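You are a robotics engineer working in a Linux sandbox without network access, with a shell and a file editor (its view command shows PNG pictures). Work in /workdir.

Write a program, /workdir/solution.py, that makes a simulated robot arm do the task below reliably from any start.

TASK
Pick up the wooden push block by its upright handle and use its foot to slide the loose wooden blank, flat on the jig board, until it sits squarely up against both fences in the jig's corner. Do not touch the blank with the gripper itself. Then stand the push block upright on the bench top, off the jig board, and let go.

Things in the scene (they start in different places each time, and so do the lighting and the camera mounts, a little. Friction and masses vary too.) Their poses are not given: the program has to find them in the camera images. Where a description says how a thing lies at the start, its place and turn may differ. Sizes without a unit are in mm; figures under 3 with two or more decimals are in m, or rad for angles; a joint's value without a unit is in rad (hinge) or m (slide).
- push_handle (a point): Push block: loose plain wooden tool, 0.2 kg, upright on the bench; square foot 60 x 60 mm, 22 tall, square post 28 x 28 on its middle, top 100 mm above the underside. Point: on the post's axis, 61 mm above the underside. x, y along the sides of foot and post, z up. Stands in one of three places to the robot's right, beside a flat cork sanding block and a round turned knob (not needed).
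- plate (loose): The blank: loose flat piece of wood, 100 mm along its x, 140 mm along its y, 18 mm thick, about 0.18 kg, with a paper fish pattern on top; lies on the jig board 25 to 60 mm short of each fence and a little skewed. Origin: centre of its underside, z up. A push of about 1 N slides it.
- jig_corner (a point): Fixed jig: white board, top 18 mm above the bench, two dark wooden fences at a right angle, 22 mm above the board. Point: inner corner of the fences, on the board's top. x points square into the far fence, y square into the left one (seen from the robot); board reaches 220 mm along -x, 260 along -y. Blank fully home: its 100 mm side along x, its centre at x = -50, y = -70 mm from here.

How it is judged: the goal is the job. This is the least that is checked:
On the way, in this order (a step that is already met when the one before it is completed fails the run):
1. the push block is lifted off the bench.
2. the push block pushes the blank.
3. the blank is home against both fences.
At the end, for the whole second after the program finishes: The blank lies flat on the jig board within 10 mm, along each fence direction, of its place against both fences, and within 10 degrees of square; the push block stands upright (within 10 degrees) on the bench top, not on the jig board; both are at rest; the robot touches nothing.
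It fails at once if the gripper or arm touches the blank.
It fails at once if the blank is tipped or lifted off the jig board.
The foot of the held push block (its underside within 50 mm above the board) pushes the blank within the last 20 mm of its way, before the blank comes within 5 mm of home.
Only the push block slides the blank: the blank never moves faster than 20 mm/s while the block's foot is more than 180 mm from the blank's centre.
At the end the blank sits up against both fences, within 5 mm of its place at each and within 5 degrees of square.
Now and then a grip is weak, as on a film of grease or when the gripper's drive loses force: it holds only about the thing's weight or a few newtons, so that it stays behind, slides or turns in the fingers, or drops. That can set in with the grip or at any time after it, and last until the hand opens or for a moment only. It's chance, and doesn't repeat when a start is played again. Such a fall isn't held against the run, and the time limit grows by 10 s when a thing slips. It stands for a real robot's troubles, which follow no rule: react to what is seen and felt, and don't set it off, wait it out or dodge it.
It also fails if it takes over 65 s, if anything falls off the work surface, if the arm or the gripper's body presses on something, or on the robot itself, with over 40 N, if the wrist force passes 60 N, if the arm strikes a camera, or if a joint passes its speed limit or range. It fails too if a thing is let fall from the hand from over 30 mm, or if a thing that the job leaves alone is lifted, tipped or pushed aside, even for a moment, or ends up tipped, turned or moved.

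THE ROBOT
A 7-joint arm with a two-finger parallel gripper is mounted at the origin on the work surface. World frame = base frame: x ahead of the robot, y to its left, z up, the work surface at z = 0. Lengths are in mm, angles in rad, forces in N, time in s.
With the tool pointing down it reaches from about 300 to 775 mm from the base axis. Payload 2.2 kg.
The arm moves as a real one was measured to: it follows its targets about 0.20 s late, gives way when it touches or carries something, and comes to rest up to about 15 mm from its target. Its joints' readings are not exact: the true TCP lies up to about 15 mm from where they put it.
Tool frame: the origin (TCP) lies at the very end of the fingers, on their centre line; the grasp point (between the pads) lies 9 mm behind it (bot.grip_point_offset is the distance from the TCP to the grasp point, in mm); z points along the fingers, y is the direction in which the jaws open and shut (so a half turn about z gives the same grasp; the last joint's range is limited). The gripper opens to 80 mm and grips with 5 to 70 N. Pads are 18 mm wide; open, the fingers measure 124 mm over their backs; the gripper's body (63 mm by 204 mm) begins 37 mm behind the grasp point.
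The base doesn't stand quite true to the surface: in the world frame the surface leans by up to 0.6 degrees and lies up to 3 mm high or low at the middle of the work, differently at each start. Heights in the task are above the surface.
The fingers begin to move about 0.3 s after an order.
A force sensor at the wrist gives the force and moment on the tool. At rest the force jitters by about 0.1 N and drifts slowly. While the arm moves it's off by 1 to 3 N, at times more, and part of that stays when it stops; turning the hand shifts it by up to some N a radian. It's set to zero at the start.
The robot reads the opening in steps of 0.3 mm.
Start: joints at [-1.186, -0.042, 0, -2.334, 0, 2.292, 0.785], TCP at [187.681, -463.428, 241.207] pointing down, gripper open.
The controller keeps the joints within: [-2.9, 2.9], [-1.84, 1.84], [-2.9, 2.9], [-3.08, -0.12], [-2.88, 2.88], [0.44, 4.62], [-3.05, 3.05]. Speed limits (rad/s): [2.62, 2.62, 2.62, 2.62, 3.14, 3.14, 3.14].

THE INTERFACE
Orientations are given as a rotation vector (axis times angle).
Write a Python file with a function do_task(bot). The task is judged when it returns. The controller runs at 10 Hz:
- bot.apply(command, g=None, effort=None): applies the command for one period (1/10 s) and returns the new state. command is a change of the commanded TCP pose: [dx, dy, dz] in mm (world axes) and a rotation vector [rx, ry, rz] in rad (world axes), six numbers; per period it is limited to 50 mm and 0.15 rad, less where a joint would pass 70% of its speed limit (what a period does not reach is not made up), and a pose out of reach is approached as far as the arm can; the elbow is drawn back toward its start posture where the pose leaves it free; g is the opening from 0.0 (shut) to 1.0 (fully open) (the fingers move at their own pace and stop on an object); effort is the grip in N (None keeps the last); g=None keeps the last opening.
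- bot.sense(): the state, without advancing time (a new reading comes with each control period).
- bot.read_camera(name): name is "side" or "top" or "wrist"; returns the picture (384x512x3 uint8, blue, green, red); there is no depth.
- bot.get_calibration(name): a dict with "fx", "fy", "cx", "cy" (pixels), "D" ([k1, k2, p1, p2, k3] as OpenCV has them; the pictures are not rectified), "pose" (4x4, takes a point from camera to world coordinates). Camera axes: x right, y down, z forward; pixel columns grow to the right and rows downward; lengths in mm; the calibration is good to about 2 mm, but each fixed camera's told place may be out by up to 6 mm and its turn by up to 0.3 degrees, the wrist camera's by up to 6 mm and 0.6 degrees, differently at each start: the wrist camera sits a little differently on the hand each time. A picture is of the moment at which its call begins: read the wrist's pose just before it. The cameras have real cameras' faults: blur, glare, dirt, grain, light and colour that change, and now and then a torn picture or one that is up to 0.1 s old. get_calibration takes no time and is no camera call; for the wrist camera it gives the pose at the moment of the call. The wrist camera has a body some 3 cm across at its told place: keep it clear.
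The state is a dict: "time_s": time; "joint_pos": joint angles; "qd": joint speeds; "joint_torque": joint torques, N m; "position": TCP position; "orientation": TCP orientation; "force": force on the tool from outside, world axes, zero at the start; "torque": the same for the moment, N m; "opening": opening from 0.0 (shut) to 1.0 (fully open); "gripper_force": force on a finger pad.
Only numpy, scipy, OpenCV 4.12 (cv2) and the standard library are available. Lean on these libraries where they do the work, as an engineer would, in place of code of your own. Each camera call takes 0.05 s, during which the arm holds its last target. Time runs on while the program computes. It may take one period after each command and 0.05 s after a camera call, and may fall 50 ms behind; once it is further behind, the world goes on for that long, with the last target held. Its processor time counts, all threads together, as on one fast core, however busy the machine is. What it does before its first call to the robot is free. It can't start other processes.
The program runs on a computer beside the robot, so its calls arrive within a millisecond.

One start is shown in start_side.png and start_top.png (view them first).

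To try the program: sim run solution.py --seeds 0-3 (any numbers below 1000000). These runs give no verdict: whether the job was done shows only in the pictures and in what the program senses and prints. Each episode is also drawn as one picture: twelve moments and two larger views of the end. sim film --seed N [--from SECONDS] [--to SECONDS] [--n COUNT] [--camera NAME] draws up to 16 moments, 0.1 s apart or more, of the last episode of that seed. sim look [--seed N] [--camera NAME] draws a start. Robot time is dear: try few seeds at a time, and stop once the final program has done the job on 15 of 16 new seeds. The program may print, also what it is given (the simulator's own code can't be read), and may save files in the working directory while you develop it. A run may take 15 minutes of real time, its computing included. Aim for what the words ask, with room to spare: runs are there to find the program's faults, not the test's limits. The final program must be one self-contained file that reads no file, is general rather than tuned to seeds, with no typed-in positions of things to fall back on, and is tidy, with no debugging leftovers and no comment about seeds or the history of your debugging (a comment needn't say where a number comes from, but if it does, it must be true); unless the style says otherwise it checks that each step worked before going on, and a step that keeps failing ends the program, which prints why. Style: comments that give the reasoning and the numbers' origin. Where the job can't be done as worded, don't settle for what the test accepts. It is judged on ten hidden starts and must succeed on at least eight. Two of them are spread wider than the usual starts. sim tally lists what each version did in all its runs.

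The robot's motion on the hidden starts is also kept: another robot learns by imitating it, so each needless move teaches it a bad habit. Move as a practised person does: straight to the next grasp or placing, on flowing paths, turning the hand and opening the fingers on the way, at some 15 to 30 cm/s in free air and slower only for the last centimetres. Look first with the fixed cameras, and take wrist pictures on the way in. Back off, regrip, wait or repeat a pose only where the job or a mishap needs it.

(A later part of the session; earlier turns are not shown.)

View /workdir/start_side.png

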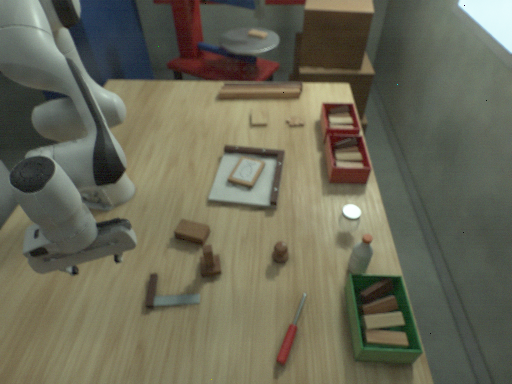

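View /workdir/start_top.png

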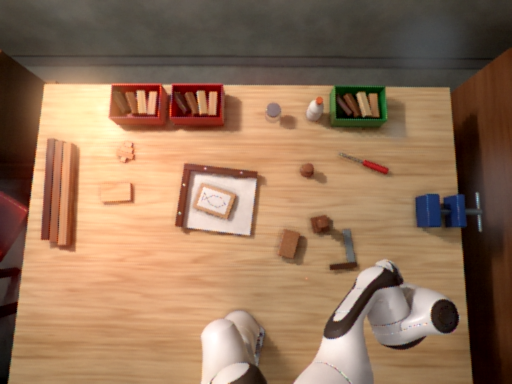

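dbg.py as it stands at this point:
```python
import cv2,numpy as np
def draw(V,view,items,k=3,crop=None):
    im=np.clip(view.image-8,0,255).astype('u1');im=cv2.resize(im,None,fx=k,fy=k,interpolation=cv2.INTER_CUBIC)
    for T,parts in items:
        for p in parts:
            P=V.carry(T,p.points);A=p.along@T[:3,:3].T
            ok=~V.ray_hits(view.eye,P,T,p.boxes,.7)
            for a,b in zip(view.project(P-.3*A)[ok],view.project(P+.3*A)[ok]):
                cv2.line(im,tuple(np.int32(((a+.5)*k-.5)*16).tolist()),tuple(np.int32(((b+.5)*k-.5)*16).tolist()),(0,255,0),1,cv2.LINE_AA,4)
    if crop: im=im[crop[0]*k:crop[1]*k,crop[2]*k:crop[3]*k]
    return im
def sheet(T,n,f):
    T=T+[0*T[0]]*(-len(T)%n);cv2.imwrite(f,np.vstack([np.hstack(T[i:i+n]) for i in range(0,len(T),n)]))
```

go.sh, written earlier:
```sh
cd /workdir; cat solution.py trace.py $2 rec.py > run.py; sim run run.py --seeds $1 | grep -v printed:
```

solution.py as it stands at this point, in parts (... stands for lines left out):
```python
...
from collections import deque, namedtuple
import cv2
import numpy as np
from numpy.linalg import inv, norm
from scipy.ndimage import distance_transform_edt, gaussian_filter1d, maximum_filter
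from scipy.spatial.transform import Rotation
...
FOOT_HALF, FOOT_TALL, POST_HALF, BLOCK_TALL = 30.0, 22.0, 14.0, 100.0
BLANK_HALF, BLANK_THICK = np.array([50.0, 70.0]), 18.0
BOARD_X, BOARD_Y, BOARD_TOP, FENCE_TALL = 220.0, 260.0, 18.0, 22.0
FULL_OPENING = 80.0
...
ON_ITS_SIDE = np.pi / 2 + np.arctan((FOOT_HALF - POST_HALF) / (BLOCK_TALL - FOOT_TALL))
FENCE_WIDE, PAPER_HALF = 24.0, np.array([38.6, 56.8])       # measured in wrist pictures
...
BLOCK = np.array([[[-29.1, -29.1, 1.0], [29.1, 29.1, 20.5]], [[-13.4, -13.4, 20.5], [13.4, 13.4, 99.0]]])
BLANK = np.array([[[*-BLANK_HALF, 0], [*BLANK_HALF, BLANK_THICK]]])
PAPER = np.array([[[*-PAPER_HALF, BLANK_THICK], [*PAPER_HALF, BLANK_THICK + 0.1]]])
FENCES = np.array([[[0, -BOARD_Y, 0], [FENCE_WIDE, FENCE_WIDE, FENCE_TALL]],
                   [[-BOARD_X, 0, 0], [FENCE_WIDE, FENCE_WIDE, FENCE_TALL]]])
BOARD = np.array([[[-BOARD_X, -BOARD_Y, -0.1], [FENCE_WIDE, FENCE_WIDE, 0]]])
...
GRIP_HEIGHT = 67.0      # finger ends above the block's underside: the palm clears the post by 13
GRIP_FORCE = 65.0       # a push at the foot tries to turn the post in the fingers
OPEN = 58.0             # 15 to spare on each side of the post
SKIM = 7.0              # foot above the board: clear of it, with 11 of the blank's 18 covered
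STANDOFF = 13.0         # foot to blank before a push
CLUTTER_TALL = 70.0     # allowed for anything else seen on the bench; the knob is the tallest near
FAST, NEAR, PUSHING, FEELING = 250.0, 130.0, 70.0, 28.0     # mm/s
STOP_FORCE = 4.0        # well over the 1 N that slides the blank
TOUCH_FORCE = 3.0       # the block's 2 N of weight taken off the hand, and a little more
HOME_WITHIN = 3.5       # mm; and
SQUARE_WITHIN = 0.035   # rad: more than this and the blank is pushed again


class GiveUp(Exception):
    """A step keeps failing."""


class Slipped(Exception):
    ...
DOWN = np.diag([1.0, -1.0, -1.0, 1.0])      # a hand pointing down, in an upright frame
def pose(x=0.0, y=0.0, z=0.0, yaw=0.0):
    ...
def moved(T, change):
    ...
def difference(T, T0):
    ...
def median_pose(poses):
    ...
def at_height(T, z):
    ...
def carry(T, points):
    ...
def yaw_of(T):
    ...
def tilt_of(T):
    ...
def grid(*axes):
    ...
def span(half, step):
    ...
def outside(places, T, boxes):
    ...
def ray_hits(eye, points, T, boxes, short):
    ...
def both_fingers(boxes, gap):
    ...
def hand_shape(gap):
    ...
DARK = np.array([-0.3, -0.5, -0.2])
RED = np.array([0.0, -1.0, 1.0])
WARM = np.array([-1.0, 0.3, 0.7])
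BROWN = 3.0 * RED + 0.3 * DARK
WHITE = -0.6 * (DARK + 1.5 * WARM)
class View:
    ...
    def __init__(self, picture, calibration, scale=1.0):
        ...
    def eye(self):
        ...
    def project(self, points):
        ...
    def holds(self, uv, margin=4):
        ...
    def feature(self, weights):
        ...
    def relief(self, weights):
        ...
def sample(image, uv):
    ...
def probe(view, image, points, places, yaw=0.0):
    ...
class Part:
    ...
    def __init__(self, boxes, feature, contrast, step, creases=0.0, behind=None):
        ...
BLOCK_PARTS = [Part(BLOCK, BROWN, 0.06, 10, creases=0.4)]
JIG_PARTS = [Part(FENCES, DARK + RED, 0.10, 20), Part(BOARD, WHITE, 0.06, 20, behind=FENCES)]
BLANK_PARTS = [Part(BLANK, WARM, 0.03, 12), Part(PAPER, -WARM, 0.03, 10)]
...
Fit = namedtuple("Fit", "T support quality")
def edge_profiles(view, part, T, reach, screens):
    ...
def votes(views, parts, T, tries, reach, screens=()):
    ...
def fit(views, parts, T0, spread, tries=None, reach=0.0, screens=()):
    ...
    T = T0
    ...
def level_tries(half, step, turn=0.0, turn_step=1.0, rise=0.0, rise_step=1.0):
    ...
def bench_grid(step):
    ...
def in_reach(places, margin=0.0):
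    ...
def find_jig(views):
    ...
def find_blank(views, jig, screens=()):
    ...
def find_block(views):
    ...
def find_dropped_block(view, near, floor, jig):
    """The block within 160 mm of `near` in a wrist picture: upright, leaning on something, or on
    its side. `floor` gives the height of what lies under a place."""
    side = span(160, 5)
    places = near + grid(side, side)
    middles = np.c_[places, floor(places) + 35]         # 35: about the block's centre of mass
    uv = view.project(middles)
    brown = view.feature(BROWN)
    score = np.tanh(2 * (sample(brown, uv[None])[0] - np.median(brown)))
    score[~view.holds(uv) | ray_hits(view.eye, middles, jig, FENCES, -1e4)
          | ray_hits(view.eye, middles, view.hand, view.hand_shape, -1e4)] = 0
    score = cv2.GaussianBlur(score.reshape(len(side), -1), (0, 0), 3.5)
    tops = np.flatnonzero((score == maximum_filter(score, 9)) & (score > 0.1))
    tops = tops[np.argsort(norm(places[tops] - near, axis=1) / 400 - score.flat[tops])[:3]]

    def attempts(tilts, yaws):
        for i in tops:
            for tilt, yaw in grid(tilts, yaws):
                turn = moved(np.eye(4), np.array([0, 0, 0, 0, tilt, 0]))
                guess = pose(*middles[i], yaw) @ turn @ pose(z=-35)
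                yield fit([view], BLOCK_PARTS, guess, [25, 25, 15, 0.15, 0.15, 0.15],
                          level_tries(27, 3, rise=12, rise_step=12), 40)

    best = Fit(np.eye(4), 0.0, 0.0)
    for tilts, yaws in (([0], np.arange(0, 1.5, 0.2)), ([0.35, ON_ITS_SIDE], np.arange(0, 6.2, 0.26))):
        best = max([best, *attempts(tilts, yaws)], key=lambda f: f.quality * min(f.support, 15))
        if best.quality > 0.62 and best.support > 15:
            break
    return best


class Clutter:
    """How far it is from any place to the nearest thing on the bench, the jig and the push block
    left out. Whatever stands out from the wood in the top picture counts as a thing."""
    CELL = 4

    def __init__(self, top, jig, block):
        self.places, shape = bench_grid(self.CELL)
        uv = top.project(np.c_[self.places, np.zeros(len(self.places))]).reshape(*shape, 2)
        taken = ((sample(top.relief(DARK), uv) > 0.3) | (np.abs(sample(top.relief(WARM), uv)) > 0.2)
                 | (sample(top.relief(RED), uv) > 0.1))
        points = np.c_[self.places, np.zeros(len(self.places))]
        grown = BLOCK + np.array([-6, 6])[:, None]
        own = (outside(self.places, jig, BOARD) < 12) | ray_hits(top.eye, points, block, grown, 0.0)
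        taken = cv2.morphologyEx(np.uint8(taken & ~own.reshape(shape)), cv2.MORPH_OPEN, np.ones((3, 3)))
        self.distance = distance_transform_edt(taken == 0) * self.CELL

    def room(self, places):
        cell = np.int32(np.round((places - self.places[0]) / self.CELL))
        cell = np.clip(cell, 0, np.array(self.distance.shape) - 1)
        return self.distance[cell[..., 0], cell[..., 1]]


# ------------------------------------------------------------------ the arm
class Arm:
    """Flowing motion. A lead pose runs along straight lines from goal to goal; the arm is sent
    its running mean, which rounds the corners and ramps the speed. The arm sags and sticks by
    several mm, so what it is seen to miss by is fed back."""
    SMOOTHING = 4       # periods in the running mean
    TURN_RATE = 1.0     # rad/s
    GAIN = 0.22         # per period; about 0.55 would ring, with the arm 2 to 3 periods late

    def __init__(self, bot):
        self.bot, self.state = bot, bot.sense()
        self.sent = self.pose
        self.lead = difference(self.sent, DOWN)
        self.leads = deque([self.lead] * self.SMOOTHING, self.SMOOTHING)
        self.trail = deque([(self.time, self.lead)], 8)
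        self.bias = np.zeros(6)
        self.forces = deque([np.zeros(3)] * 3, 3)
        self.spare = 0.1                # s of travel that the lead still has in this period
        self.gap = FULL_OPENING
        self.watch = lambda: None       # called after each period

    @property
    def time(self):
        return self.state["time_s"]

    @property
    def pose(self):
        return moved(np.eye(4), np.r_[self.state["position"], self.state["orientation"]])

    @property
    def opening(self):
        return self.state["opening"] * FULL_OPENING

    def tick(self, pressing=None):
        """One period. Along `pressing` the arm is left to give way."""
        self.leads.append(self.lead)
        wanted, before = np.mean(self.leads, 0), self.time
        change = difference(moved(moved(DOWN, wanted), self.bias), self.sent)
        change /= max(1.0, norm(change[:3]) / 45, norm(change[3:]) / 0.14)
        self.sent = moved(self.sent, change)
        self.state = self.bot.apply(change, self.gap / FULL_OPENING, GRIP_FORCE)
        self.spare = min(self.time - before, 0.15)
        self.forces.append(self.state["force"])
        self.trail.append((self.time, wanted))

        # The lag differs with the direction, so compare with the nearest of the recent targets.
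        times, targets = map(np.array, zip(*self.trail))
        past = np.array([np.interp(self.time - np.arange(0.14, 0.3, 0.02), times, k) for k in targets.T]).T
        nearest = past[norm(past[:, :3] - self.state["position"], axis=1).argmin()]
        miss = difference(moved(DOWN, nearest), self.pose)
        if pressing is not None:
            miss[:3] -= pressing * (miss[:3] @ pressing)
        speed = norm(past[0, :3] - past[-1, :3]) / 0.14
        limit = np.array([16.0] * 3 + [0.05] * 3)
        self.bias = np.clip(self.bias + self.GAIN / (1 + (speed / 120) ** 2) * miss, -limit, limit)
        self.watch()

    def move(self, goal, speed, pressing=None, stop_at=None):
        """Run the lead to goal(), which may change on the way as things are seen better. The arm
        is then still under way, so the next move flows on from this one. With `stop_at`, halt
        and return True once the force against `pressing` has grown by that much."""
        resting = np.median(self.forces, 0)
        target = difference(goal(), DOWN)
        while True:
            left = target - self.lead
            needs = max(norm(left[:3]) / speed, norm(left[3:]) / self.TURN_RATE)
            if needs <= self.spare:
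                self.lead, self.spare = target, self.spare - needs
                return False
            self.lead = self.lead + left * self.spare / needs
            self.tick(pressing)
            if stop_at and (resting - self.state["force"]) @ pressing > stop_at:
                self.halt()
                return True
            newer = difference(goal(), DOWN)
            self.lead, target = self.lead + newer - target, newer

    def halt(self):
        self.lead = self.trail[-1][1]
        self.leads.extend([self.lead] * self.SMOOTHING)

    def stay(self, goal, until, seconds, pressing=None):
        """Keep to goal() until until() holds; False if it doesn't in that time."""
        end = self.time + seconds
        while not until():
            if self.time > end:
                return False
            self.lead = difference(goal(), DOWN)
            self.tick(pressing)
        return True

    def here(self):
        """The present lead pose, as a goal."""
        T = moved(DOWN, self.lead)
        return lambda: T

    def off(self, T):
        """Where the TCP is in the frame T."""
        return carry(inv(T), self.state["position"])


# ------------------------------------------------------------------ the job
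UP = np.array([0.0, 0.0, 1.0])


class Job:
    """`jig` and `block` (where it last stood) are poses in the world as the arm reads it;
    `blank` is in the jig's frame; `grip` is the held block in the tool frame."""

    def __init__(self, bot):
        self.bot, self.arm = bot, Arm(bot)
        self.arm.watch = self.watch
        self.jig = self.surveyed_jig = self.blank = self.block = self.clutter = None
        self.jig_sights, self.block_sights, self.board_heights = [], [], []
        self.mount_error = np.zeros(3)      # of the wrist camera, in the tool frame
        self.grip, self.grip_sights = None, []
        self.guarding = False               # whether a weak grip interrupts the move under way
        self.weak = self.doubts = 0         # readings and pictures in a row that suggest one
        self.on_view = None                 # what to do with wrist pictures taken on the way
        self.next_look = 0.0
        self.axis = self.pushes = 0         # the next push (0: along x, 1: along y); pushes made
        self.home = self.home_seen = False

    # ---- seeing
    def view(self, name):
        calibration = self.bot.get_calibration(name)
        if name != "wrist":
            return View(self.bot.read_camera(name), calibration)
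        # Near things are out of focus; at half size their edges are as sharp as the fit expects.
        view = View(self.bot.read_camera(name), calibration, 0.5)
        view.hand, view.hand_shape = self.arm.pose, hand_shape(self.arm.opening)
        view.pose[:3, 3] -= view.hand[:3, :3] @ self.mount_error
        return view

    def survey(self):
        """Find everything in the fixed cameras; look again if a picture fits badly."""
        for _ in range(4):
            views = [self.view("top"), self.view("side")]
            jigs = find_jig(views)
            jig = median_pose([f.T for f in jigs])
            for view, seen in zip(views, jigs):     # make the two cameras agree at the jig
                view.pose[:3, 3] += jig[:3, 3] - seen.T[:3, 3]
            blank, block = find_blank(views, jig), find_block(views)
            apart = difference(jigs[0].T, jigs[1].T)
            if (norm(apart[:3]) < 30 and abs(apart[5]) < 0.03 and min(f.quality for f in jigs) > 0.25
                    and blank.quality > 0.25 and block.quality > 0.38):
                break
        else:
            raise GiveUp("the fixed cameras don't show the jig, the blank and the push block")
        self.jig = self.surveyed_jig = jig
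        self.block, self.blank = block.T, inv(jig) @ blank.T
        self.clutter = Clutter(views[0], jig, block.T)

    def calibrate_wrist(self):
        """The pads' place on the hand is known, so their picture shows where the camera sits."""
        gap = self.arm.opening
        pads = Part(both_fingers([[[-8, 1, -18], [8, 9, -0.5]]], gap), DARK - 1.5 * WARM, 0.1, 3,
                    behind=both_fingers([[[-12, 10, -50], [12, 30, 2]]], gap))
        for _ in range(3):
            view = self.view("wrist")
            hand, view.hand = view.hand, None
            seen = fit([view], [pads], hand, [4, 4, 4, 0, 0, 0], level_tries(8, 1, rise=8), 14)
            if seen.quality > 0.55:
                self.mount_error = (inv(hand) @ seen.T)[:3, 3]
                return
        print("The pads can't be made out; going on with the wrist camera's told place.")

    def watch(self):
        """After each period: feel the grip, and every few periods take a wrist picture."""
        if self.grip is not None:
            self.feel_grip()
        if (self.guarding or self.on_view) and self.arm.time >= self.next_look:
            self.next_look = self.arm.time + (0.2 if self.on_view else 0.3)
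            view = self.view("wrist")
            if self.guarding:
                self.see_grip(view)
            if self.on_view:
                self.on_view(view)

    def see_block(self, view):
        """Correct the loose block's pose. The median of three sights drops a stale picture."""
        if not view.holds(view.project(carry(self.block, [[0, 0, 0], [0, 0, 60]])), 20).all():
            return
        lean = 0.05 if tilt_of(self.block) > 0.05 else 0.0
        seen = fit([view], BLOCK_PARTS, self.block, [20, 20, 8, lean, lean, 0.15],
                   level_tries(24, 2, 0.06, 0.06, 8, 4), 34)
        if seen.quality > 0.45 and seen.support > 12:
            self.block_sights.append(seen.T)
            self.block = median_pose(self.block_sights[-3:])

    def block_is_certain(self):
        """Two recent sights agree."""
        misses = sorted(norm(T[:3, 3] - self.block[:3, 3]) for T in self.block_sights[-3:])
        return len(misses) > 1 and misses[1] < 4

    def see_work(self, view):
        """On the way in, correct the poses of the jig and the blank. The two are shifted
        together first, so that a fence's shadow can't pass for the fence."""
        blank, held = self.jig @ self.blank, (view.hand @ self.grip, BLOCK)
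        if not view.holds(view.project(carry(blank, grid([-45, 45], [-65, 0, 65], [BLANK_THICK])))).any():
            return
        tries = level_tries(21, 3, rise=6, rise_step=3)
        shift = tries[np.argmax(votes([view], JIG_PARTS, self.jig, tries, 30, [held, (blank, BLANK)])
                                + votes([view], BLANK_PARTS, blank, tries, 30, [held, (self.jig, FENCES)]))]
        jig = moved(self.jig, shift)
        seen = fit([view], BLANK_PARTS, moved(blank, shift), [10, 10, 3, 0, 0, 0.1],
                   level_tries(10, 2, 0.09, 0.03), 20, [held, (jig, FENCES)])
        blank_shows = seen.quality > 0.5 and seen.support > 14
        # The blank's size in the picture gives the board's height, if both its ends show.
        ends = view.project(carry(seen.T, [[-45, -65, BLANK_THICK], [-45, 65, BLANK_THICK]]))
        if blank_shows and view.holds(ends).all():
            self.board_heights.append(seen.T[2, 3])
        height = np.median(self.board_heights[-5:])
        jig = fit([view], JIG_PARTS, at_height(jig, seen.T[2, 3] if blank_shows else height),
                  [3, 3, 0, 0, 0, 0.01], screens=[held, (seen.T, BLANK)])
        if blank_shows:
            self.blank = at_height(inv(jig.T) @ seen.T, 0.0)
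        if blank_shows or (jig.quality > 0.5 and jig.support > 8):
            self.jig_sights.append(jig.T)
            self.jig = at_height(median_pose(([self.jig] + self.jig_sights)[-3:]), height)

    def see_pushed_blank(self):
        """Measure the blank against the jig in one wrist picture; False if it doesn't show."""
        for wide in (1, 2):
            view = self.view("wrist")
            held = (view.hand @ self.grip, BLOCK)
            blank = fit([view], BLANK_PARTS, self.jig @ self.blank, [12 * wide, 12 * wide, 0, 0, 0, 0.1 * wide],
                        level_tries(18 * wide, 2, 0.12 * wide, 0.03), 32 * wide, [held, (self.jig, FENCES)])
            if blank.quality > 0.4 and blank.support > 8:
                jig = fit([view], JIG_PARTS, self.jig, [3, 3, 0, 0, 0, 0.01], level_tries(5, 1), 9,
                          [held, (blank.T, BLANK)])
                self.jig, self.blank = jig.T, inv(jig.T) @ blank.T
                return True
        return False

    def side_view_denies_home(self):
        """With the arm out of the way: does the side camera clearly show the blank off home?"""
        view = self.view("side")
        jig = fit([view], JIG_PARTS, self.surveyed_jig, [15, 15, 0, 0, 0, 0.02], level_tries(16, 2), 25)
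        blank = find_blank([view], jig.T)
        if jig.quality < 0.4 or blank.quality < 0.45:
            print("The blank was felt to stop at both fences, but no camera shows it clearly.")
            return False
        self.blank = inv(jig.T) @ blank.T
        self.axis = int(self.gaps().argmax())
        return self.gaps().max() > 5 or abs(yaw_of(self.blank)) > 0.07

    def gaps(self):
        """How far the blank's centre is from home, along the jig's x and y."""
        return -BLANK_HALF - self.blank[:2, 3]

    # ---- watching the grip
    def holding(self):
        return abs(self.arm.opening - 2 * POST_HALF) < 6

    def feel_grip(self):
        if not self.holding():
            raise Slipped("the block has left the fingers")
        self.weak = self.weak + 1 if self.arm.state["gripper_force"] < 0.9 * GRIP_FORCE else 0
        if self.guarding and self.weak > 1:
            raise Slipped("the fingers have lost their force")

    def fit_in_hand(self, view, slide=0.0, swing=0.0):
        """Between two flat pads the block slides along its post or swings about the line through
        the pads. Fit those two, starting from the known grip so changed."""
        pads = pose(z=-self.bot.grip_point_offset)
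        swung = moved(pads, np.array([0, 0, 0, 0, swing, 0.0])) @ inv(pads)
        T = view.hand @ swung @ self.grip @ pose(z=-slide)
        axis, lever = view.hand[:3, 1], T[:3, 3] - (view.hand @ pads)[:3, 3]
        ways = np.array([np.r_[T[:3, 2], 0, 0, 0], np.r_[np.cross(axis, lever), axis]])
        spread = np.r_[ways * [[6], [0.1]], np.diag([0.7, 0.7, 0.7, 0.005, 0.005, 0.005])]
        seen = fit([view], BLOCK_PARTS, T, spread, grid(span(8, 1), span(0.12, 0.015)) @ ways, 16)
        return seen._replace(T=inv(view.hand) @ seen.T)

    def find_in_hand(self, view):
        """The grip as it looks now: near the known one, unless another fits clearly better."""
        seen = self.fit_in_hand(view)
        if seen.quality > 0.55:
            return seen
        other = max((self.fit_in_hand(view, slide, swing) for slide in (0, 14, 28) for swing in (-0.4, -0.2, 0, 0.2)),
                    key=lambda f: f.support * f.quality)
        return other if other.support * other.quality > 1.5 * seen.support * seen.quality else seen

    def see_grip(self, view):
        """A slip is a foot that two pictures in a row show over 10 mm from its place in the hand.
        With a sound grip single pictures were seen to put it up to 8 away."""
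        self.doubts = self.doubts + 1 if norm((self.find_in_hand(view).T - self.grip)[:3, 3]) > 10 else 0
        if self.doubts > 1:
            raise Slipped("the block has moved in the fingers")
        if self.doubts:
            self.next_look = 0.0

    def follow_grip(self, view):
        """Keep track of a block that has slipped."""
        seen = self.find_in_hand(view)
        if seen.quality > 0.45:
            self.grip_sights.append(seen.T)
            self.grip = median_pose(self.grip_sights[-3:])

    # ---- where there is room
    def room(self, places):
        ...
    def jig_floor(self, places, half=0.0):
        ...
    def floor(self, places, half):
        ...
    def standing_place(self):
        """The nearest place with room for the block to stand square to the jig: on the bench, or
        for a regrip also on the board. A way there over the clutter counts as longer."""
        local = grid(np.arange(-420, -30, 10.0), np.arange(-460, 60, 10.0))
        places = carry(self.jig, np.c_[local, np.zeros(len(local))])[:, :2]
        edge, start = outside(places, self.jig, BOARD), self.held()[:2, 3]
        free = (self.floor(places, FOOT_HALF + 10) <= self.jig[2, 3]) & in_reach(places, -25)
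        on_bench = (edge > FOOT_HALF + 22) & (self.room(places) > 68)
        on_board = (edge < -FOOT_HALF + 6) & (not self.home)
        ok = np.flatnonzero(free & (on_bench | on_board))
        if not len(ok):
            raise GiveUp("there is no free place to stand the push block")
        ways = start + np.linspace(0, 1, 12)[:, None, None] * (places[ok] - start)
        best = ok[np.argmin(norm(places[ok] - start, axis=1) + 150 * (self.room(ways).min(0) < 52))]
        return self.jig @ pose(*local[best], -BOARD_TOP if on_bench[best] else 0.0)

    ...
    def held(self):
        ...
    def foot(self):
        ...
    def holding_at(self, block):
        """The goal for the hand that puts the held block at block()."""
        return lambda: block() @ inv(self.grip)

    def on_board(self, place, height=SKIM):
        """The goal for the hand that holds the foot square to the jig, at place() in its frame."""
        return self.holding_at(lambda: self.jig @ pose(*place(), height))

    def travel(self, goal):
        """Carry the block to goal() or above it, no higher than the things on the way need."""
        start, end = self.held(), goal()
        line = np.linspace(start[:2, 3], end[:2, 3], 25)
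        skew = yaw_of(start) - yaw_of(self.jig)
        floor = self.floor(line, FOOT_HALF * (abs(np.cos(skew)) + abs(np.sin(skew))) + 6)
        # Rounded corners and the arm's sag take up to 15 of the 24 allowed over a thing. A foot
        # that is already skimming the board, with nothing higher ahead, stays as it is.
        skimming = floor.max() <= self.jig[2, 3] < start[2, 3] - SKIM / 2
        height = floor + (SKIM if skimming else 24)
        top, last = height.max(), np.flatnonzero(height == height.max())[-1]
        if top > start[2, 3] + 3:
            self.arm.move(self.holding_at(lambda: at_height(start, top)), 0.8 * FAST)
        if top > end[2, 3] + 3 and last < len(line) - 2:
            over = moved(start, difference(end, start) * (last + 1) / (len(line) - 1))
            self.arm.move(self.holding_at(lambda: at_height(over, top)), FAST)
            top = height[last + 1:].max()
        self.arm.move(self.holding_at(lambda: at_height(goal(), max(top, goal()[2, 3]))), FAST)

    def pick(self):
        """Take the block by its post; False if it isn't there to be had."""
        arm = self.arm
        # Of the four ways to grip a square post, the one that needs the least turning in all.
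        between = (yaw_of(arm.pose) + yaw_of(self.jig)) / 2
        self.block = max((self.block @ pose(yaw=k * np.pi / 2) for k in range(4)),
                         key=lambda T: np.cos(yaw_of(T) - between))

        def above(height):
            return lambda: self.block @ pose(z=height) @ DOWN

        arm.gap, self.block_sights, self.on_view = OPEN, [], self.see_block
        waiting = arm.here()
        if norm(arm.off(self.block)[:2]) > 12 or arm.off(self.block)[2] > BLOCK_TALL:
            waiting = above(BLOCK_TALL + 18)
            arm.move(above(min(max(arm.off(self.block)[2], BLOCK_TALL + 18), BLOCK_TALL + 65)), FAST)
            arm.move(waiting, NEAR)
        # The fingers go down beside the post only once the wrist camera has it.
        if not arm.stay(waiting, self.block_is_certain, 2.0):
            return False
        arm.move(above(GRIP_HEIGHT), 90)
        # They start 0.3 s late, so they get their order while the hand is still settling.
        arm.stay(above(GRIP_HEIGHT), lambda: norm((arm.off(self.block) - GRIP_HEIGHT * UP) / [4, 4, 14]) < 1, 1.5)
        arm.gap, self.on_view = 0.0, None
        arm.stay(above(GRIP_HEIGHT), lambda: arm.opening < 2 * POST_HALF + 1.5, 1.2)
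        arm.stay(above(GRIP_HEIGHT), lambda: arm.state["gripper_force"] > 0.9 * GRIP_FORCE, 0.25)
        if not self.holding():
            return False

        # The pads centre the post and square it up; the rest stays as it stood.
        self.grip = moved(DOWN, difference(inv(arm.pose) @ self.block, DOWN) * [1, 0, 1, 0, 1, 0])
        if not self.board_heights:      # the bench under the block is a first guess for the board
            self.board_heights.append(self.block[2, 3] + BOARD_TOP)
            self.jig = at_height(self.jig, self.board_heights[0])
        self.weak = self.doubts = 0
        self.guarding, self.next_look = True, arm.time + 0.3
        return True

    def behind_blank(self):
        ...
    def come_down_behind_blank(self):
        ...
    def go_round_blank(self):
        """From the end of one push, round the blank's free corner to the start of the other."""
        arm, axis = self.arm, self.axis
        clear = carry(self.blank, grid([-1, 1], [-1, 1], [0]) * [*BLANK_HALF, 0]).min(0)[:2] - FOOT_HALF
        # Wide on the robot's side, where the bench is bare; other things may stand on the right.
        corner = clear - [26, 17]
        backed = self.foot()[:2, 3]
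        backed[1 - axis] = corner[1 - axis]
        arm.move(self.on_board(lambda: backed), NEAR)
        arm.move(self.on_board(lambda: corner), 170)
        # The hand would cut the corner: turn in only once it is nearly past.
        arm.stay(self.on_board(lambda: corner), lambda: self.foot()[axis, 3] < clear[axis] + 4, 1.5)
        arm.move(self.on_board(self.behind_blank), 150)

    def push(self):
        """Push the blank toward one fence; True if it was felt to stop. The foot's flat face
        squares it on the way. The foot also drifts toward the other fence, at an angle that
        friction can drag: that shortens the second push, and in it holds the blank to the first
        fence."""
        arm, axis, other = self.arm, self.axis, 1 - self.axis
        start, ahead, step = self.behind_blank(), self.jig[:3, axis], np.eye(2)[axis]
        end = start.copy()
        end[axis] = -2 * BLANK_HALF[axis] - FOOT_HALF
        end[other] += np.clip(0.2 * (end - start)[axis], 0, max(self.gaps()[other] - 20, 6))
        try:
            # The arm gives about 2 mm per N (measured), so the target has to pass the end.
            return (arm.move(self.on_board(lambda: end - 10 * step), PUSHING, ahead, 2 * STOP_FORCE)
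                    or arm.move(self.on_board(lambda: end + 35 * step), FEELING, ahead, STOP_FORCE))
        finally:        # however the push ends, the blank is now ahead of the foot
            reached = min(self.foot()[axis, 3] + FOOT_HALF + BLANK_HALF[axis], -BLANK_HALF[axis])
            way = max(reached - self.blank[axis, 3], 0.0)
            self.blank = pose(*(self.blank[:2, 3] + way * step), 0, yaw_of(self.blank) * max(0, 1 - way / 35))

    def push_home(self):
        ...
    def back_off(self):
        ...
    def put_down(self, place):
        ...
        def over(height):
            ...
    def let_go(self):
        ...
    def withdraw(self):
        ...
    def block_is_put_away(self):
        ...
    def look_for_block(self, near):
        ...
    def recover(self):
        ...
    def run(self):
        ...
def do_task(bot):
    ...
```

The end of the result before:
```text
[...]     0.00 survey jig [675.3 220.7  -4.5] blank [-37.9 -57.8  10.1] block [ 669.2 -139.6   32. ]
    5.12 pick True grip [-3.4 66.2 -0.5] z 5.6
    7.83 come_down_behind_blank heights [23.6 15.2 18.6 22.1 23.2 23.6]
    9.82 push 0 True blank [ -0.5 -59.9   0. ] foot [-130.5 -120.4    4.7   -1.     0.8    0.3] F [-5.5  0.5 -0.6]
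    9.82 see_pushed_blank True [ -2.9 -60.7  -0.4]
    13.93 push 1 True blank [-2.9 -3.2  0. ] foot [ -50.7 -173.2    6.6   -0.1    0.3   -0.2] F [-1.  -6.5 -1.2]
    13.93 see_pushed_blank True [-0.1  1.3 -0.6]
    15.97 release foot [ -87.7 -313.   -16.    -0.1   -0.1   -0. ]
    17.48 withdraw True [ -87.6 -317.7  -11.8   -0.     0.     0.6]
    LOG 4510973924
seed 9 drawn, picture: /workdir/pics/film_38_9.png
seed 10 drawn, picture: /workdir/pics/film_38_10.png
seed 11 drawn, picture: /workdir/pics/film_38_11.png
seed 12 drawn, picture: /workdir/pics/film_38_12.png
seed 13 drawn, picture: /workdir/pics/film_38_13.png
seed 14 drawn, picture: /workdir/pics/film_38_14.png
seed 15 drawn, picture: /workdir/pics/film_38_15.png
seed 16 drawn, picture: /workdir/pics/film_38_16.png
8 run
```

```bash
cd /workdir; cat > t8.py <<'E'
import pickle,glob
from solution import *
from dbg import sheet
T=[]
for f in sorted(glob.glob('data/c*.pkl')):
    d=pickle.load(open(f,'rb'));vs=[View(d[n][1],d['c'+n]) for n in('top','side')]
    J=find_jig(vs);jig=median_pose([j.T for j in J])
    for v,j in zip(vs,J): v.pose[:3,3]+=jig[:3,3]-j.T[:3,3]
    k=find_block(vs);C=Clutter(vs[0],jig,k.T)
    uv=vs[0].project(np.c_[C.places,np.zeros(len(C.places))]).reshape(*C.distance.shape,2)
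    im=np.clip(sample(vs[0].image,uv)-8,0,255);im[C.distance==0]=im[C.distance==0]*.5+[128,0,0];im[(C.distance>68)&(C.distance<73)]=(0,160,0)
    T.append(cv2.resize(im[10:175,40:290][::-1,::-1].astype('u1'),None,fx=2,fy=2))
sheet(T,4,'pics/z.png')
E
python3 t8.py
```

View /workdir/pics/z.png

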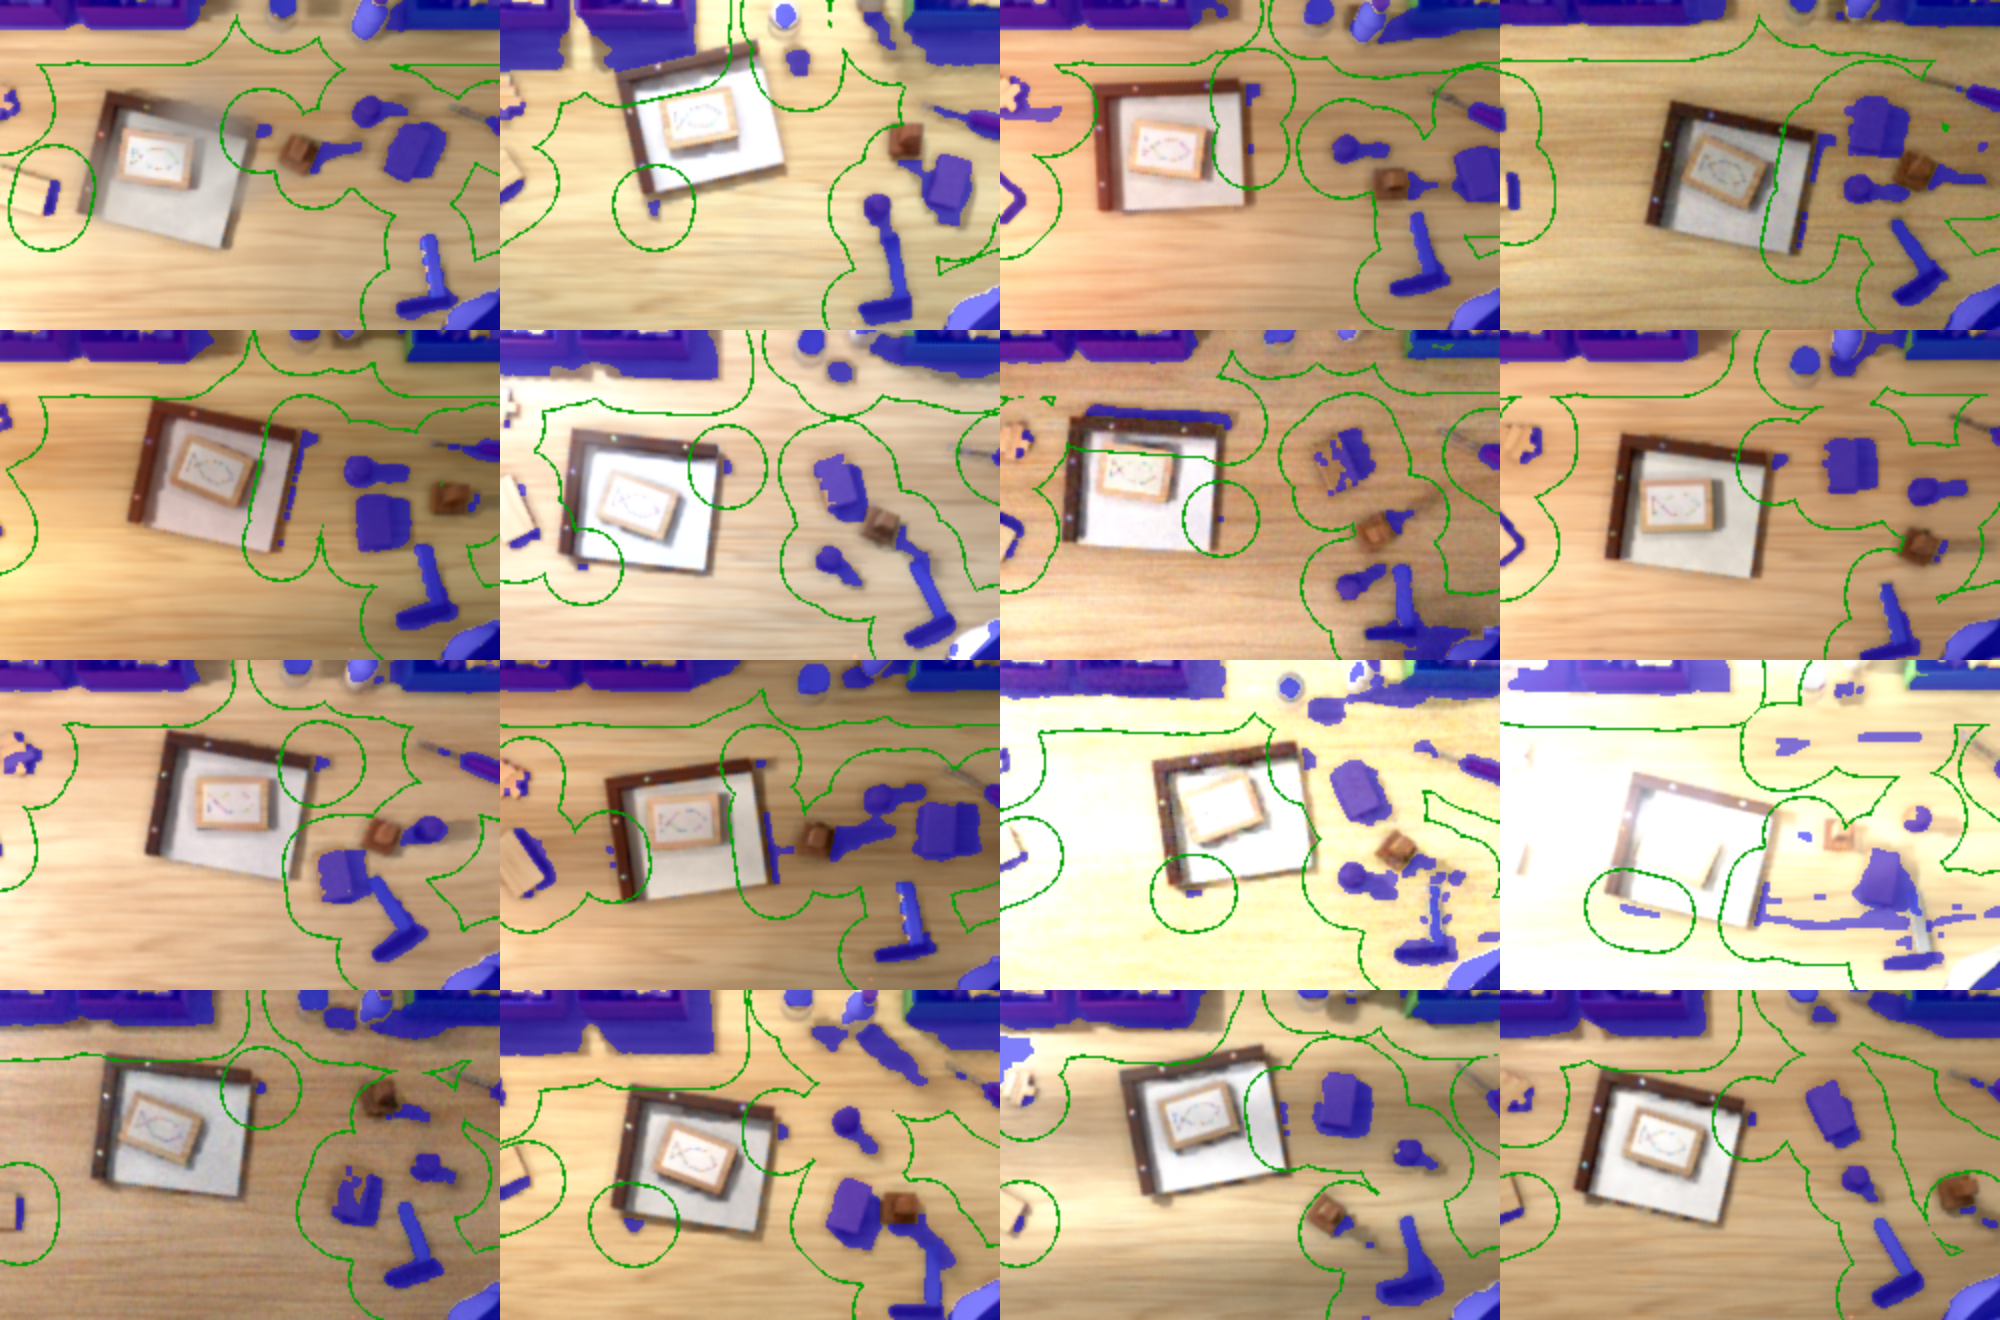

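```bash
cd /workdir; python3 - <<'E'
s=open('solution.py').read()
def rep(a,b):
    global s
    assert s.count(a)==1,(s.count(a),a); s=s.replace(a,b)
def cut(a,b,new):
    global s
    i=s.index(a);j=s.index(b,i);s=s[:i]+new+s[j:]
cut('''    left out. Whatever stands out''',"    def room(self, places):",'''    left out. Whatever stands out from the wood counts as a thing."""
    CELL = 4

    def __init__(self, top, side, jig, block):
        self.places, shape = bench_grid(self.CELL)
        points = np.c_[self.places, np.full(len(self.places), 10.0)]
        grown = np.array([-8.0, 8.0])[:, None]
        # The jig's own shadow is dark too; near the jig only colour counts.
        shaded = (outside(self.places, jig, BOARD) < 26) | (outside(self.places, jig, FENCES) < 48)
        taken = np.zeros(shape, np.uint8)
        # View, feature, how far it must stand out, and over how many cells (grain is thinner).
        for view, feature, level, cells in ((top, DARK, 0.25, 3), (top, RED, 0.08, 3), (top, WARM, 0.2, 6),
                                            (top, -WARM, 0.25, 3), (side, RED, 0.1, 4)):
            found = sample(view.relief(feature), view.project(points).reshape(*shape, 2)).ravel() > level
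            found &= ~(ray_hits(view.eye, points, block, BLOCK + grown, 0.0)
                       | ray_hits(view.eye, points, jig, np.r_[BOARD, FENCES] + grown, -40.0)
                       | (shaded & (feature is not RED)))
            taken |= cv2.morphologyEx(np.uint8(found.reshape(shape)), cv2.MORPH_OPEN, np.ones((cells, cells)))
        self.distance = distance_transform_edt(taken == 0) * self.CELL

''')
rep("Clutter(views[0], jig, block.T)","Clutter(*views, jig, block.T)")
rep('''            raise GiveUp("there is no free place to stand the push block")''','''            return self.first_place             # where it stood at the start, it has room''')
rep('''        if not self.board_heights:      # the bench under the block is a first guess for the board
''','''        if self.first_place is None:    # the bench under the block is a first guess for the board
            self.first_place = self.block
''')
rep("self.block = self.clutter = None","self.block = self.first_place = self.clutter = None")
rep("    def travel(self, goal):","    def travel(self, goal):")
rep('''        # Rounded corners and the arm's sag''','''        # Away from the jig, where the other tools stand, don't rely on having seen them all.
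        floor[outside(line, self.jig, BOARD) > 90] = self.jig[2, 3] - BOARD_TOP + CLUTTER_TALL
        # Rounded corners and the arm's sag''')
rep("SQUARE_WITHIN = 0.035   # rad:","SQUARE_WITHIN = 0.055   # rad:")
cut("        squares it on the way. The foot also","        arm, axis, other",'''        squares it on the way. The foot also drifts 6 mm toward the other fence, so that what
        friction there is draws the blank toward that one and not away from it."""
''')
rep("end[other] += np.clip(0.2 * (end - start)[axis], 0, max(self.gaps()[other] - 20, 6))","end[1 - axis] += 6")
rep("arm, axis, other = self.arm, self.axis, 1 - self.axis","arm, axis = self.arm, self.axis")
open('solution.py','w').write(s)
E
sed -i 's/Clutter(vs\[0\],/Clutter(*vs,/' t8.py; python3 t8.py
cat > inj.py <<'E'
# test only: loosen the fingers once, some time after the first grasp
_ap=Arm.tick;_I={}
def _tick(s,pressing=None):
    if 't' not in _I and s.state['gripper_force']>50:
        _I['t']=s.time+np.random.default_rng().uniform(LO,HI);print('inject at %.1f'%_I['t'])
    on='t' in _I and _I['t']<=s.time<_I['t']+.35 and s.gap==0
    if on:
        ap=s.bot.apply
        s.bot.apply=lambda c,g,e:ap(c,.385,e)
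        try:_ap(s,pressing)
        finally:del s.bot.apply
    else:_ap(s,pressing)
Arm.tick=_tick
LO,HI=0.2,2.0
E
sh go.sh 20-25 inj.py | tee out.txt | cut -c1-150
```

View /workdir/pics/z.png

```text
seed 20: ran (23.37 s, 0.72 s of it while the program computed)
  peaks (forces smoothed over 0.04 s; joint_speed as a share of its limit): {'wrist_N': 7.43, 'joint_speed': 0.37}
    0.00 survey jig [653.4 227.1   0.9] blank [-45.3 -57.4  13.9] block [ 448.4 -316.1  -18.3]
    3.96 pick True grip [-1.6 66.6  0.1] z 1.4
    inject at 4.5
    At 5.2 s the fingers have lost their force.
    6.16 look_for_block [-177.  -518.6  -13.6    0.     0.    41.6] tilt 0
    8.93 pick True grip [-2.4 70.   0. ] z 5.2
    11.82 come_down_behind_blank heights [19.4 20.1 20.8 20.7 21.1]
    13.72 push 0 True blank [ -3.7 -57.7   0. ] foot [-133.7 -122.2    3.9   -0.6    0.9   -0.4] F [-5.8 -0.6 -0.6]
    13.72 see_pushed_blank True [ -2.3 -58.3  -0.5]
    17.62 push 1 True blank [-2.3 -3.   0. ] foot [ -51.1 -173.     6.6    0.     0.2   -0.3] F [-1.1 -5.2 -1.4]
    17.62 see_pushed_blank True [-1.2  1.  -1. ]
    20.32 release foot [-281.2 -187.4  -18.3    0.3   -0.4   -0. ]
    22.07 withdraw True [-279.  -189.   -19.3   -0.    -0.     0.1]
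    LOG 4631016230
seed 21: ran (21.63 s, 0.38 s of it while the program computed)
  peaks (forces smoothed over 0.04 s; joint_speed as a share of its limit): {'wrist_N': 6.07, 'joint_speed': 0.31}
    0.00 survey jig [647.   97.9 -12. ] blank [-38.9 -24.6 -10.6] block [ 378.6 -323.     6.6]
    3.48 pick True grip [-1.3 66.7 -0. ] z 7.0
    inject at 5.0
    At 5.5 s the fingers have lost their force.
    7.53 look_for_block [-166.6 -172.2   -0.5    0.    -0.    48.8] tilt 0
    10.43 pick True grip [-1.1 68.8 -0. ] z 24.4
    12.23 come_down_behind_blank heights [25.  24.1 25.2 24.6 25. ]
    13.78 push 0 True blank [ -4.5 -14.5  -2.1] foot [-134.5  -78.3    3.5   -0.1    0.5    0.4] F [-4.8  0.8 -1. ]
    13.78 see_pushed_blank True [ -2.5 -13.1   0. ]
    16.88 push 1 True blank [-2.5 -2.2  0. ] foot [ -51.9 -172.2    6.     0.1   -0.2    0.9] F [-1.9 -5.  -1.3]
    16.88 see_pushed_blank True [-1.1 -1.4  0. ]
    18.83 release foot [-129.7 -316.1  -17.4    0.     0.    -0.1]
    20.33 withdraw True [-125.7 -319.3  -16.8   -0.     0.     1.5]
    LOG 4623026357
seed 22: ran (25.87 s, 0.57 s of it while the program computed)
  peaks (forces smoothed over 0.04 s; joint_speed as a share of its limit): {'wrist_N': 5.59, 'joint_speed': 0.21}
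    0.00 survey jig [607.7 220.1   4.3] blank [-44.1 -23.5   9.6] block [ 409.2 -350.3  -53. ]
    3.69 pick True grip [-1.9 67.2 -0. ] z 3.1
    inject at 3.9
    At 4.5 s the fingers have lost their force.
    5.69 look_for_block [-232.  -592.7  -15.5    0.    -0.    39. ] tilt 0
    8.26 pick True grip [-1.8 69.3 -0.1] z 3.9
    At 8.6 s the fingers have lost their force.
    10.11 look_for_block [-236.6 -592.4  -13.9    0.    -0.    40.8] tilt 0
    12.32 pick True grip [-0.  69.2 -0. ] z 4.4
    15.78 come_down_behind_blank heights [21.1 20.7 20.8 20.5]
    17.52 push 0 True blank [ -0.2 -24.2   0. ] foot [-130.2  -88.4    4.4   -0.3    0.7   -0.2] F [-4.3 -0.4 -0.8]
    17.52 see_pushed_blank True [ -1.8 -25.3  -0.3]
    20.82 push 1 True blank [-1.8 -2.  -0.1] foot [ -51.9 -172.     6.2    0.     0.     0.2] F [-0.4 -4.  -2.2]
    20.82 see_pushed_blank True [-1.3 -0.9 -0.5]
    22.93 release foot [-138.7 -315.1  -17.5   -0.    -0.    -0.1]
    24.52 withdraw True [-141.2 -318.4  -19.3   -0.     0.    -0.6]
    LOG 4642214482
seed 23: ran (24.57 s, 0.77 s of it while the program computed)
  peaks (forces smoothed over 0.04 s; joint_speed as a share of its limit): {'wrist_N': 6.92, 'joint_speed': 0.28}
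    0.00 survey jig [600.8 325.4 -11.2] blank [-38.8 -28.9  -7.6] block [ 505.7 -338.9  -18.7]
    4.64 pick True grip [-2.4 64.8  0.1] z 4.6
    inject at 6.5
    At 4.9 s the fingers have lost their force.
    6.94 look_for_block [  41.6 -684.7  -18.6    0.    -0.    80.7] tilt 0
    9.57 pick True grip [-2.  64.8 -0.1] z 6.0
    13.62 come_down_behind_blank heights [22.6 24.4 22.8 22.2 21.9]
    15.12 push 0 True blank [ -3.1 -29.5   0. ] foot [-133.1  -94.2    4.3   -0.8   -0.1    0.7] F [-6.2  0.9 -0.4]
    15.12 see_pushed_blank True [ -2.3 -26.2  -0.6]
    18.82 push 1 True blank [-2.3 -1.3 -0.2] foot [ -51.5 -171.3    5.9   -0.2    0.5    0.3] F [-1.9 -4.4 -0.9]
    18.82 see_pushed_blank True [-0.2 -0.6 -0.6]
    21.37 release foot [-141.8 -321.   -19.2    0.3   -0.5    0. ]
    23.22 withdraw True [-139.1 -323.1  -18.4   -0.    -0.    -1.9]
    LOG 4640258192
seed 24: ran (23.86 s, 0.41 s of it while the program computed)
  peaks (forces smoothed over 0.04 s; joint_speed as a share of its limit): {'wrist_N': 6.87, 'joint_speed': 0.22}
    0.00 survey jig [584.9 271.7   0.5] blank [-41.1 -38.6 -11.6] block [ 496.6 -319.3  -13.9]
    4.60 pick True grip [-0.9 67.2  0.2] z 2.3
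    inject at 5.3
    At 5.8 s the fingers have lost their force.
    7.00 look_for_block [ -64.1 -566.3  -11.1    0.    -0.    60.5] tilt 0
    9.81 pick True grip [-1.7 68.3 -0. ] z 2.5
    13.11 come_down_behind_blank heights [20.3 15.5 24.8 25. ]
    15.01 push 0 True blank [ -0.9 -43.    0. ] foot [-130.9 -106.7    4.3   -0.4    0.7   -0.5] F [-5.   0.3 -0.6]
    15.01 see_pushed_blank True [ -2.8 -41.6  -0.6]
    18.56 push 1 True blank [-2.8 -8.8 -0. ] foot [ -52.3 -178.8    6.    -0.1    0.3    0.1] F [-0.8 -5.1 -1.4]
    18.56 see_pushed_blank True [ 8.9 -0.2  0.3]
    20.91 release foot [ -71.5 -318.   -18.2   -0.    -0.3    0.1]
    22.51 withdraw True [ -70.5 -320.   -17.6    0.     0.     0.5]
    LOG 4664235560
seed 25: ran (23.52 s, 0.37 s of it while the program computed)
  peaks (forces smoothed over 0.04 s; joint_speed as a share of its limit): {'wrist_N': 10.98, 'joint_speed': 0.24}
    0.00 survey jig [672.8  72.1  -3.7] blank [-59.  -51.3   7.8] block [ 368.3 -245.    21.9]
    3.87 pick True grip [-0.6 67.6 -0.1] z 4.1
    inject at 5.6
    At 6.2 s the fingers have lost their force.
    6.47 see_pushed_blank True [-61.1 -53.8   7.9]
    8.42 release foot [-281.  -120.9  -18.9   -0.1   -0.6    0.4]
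    10.52 pick True grip [-1.9 66.2 -0.3] z 4.2
    12.22 come_down_behind_blank heights [22.1 23.2 23.6 23.5 22.9 22.7]
    14.22 push 0 True blank [ -1.3 -53.8   0. ] foot [-131.3 -118.9    4.5    0.     1.1    0.6] F [-5.6  0.7 -0.5]
    14.22 see_pushed_blank True [ -2.1 -51.6  -0.5]
    17.97 push 1 True blank [-2.1 -0.9  0. ] foot [ -49.3 -170.9    5.7    0.3   -0.    -0.4] F [-1.7 -5.2 -0.5]
    17.97 see_pushed_blank True [-0.5 -1.1 -0.8]
    20.47 release foot [-182.7 -318.2  -18.3   -0.    -0.2    0. ]
    22.22 withdraw True [-182.5 -319.5  -18.3   -0.     0.     0.1]
    LOG 4676115184
seed 20 drawn, picture: /workdir/pics/film_44_20.png
seed 21 drawn, picture: /workdir/pics/film_44_21.png
seed 22 drawn, picture: /workdir/pics/film_44_22.png
seed 23 drawn, picture: /workdir/pics/film_44_23.png
seed 24 drawn, picture: /workdir/pics/film_44_24.png
seed 25 drawn, picture: /workdir/pics/film_44_25.png
6 run
```

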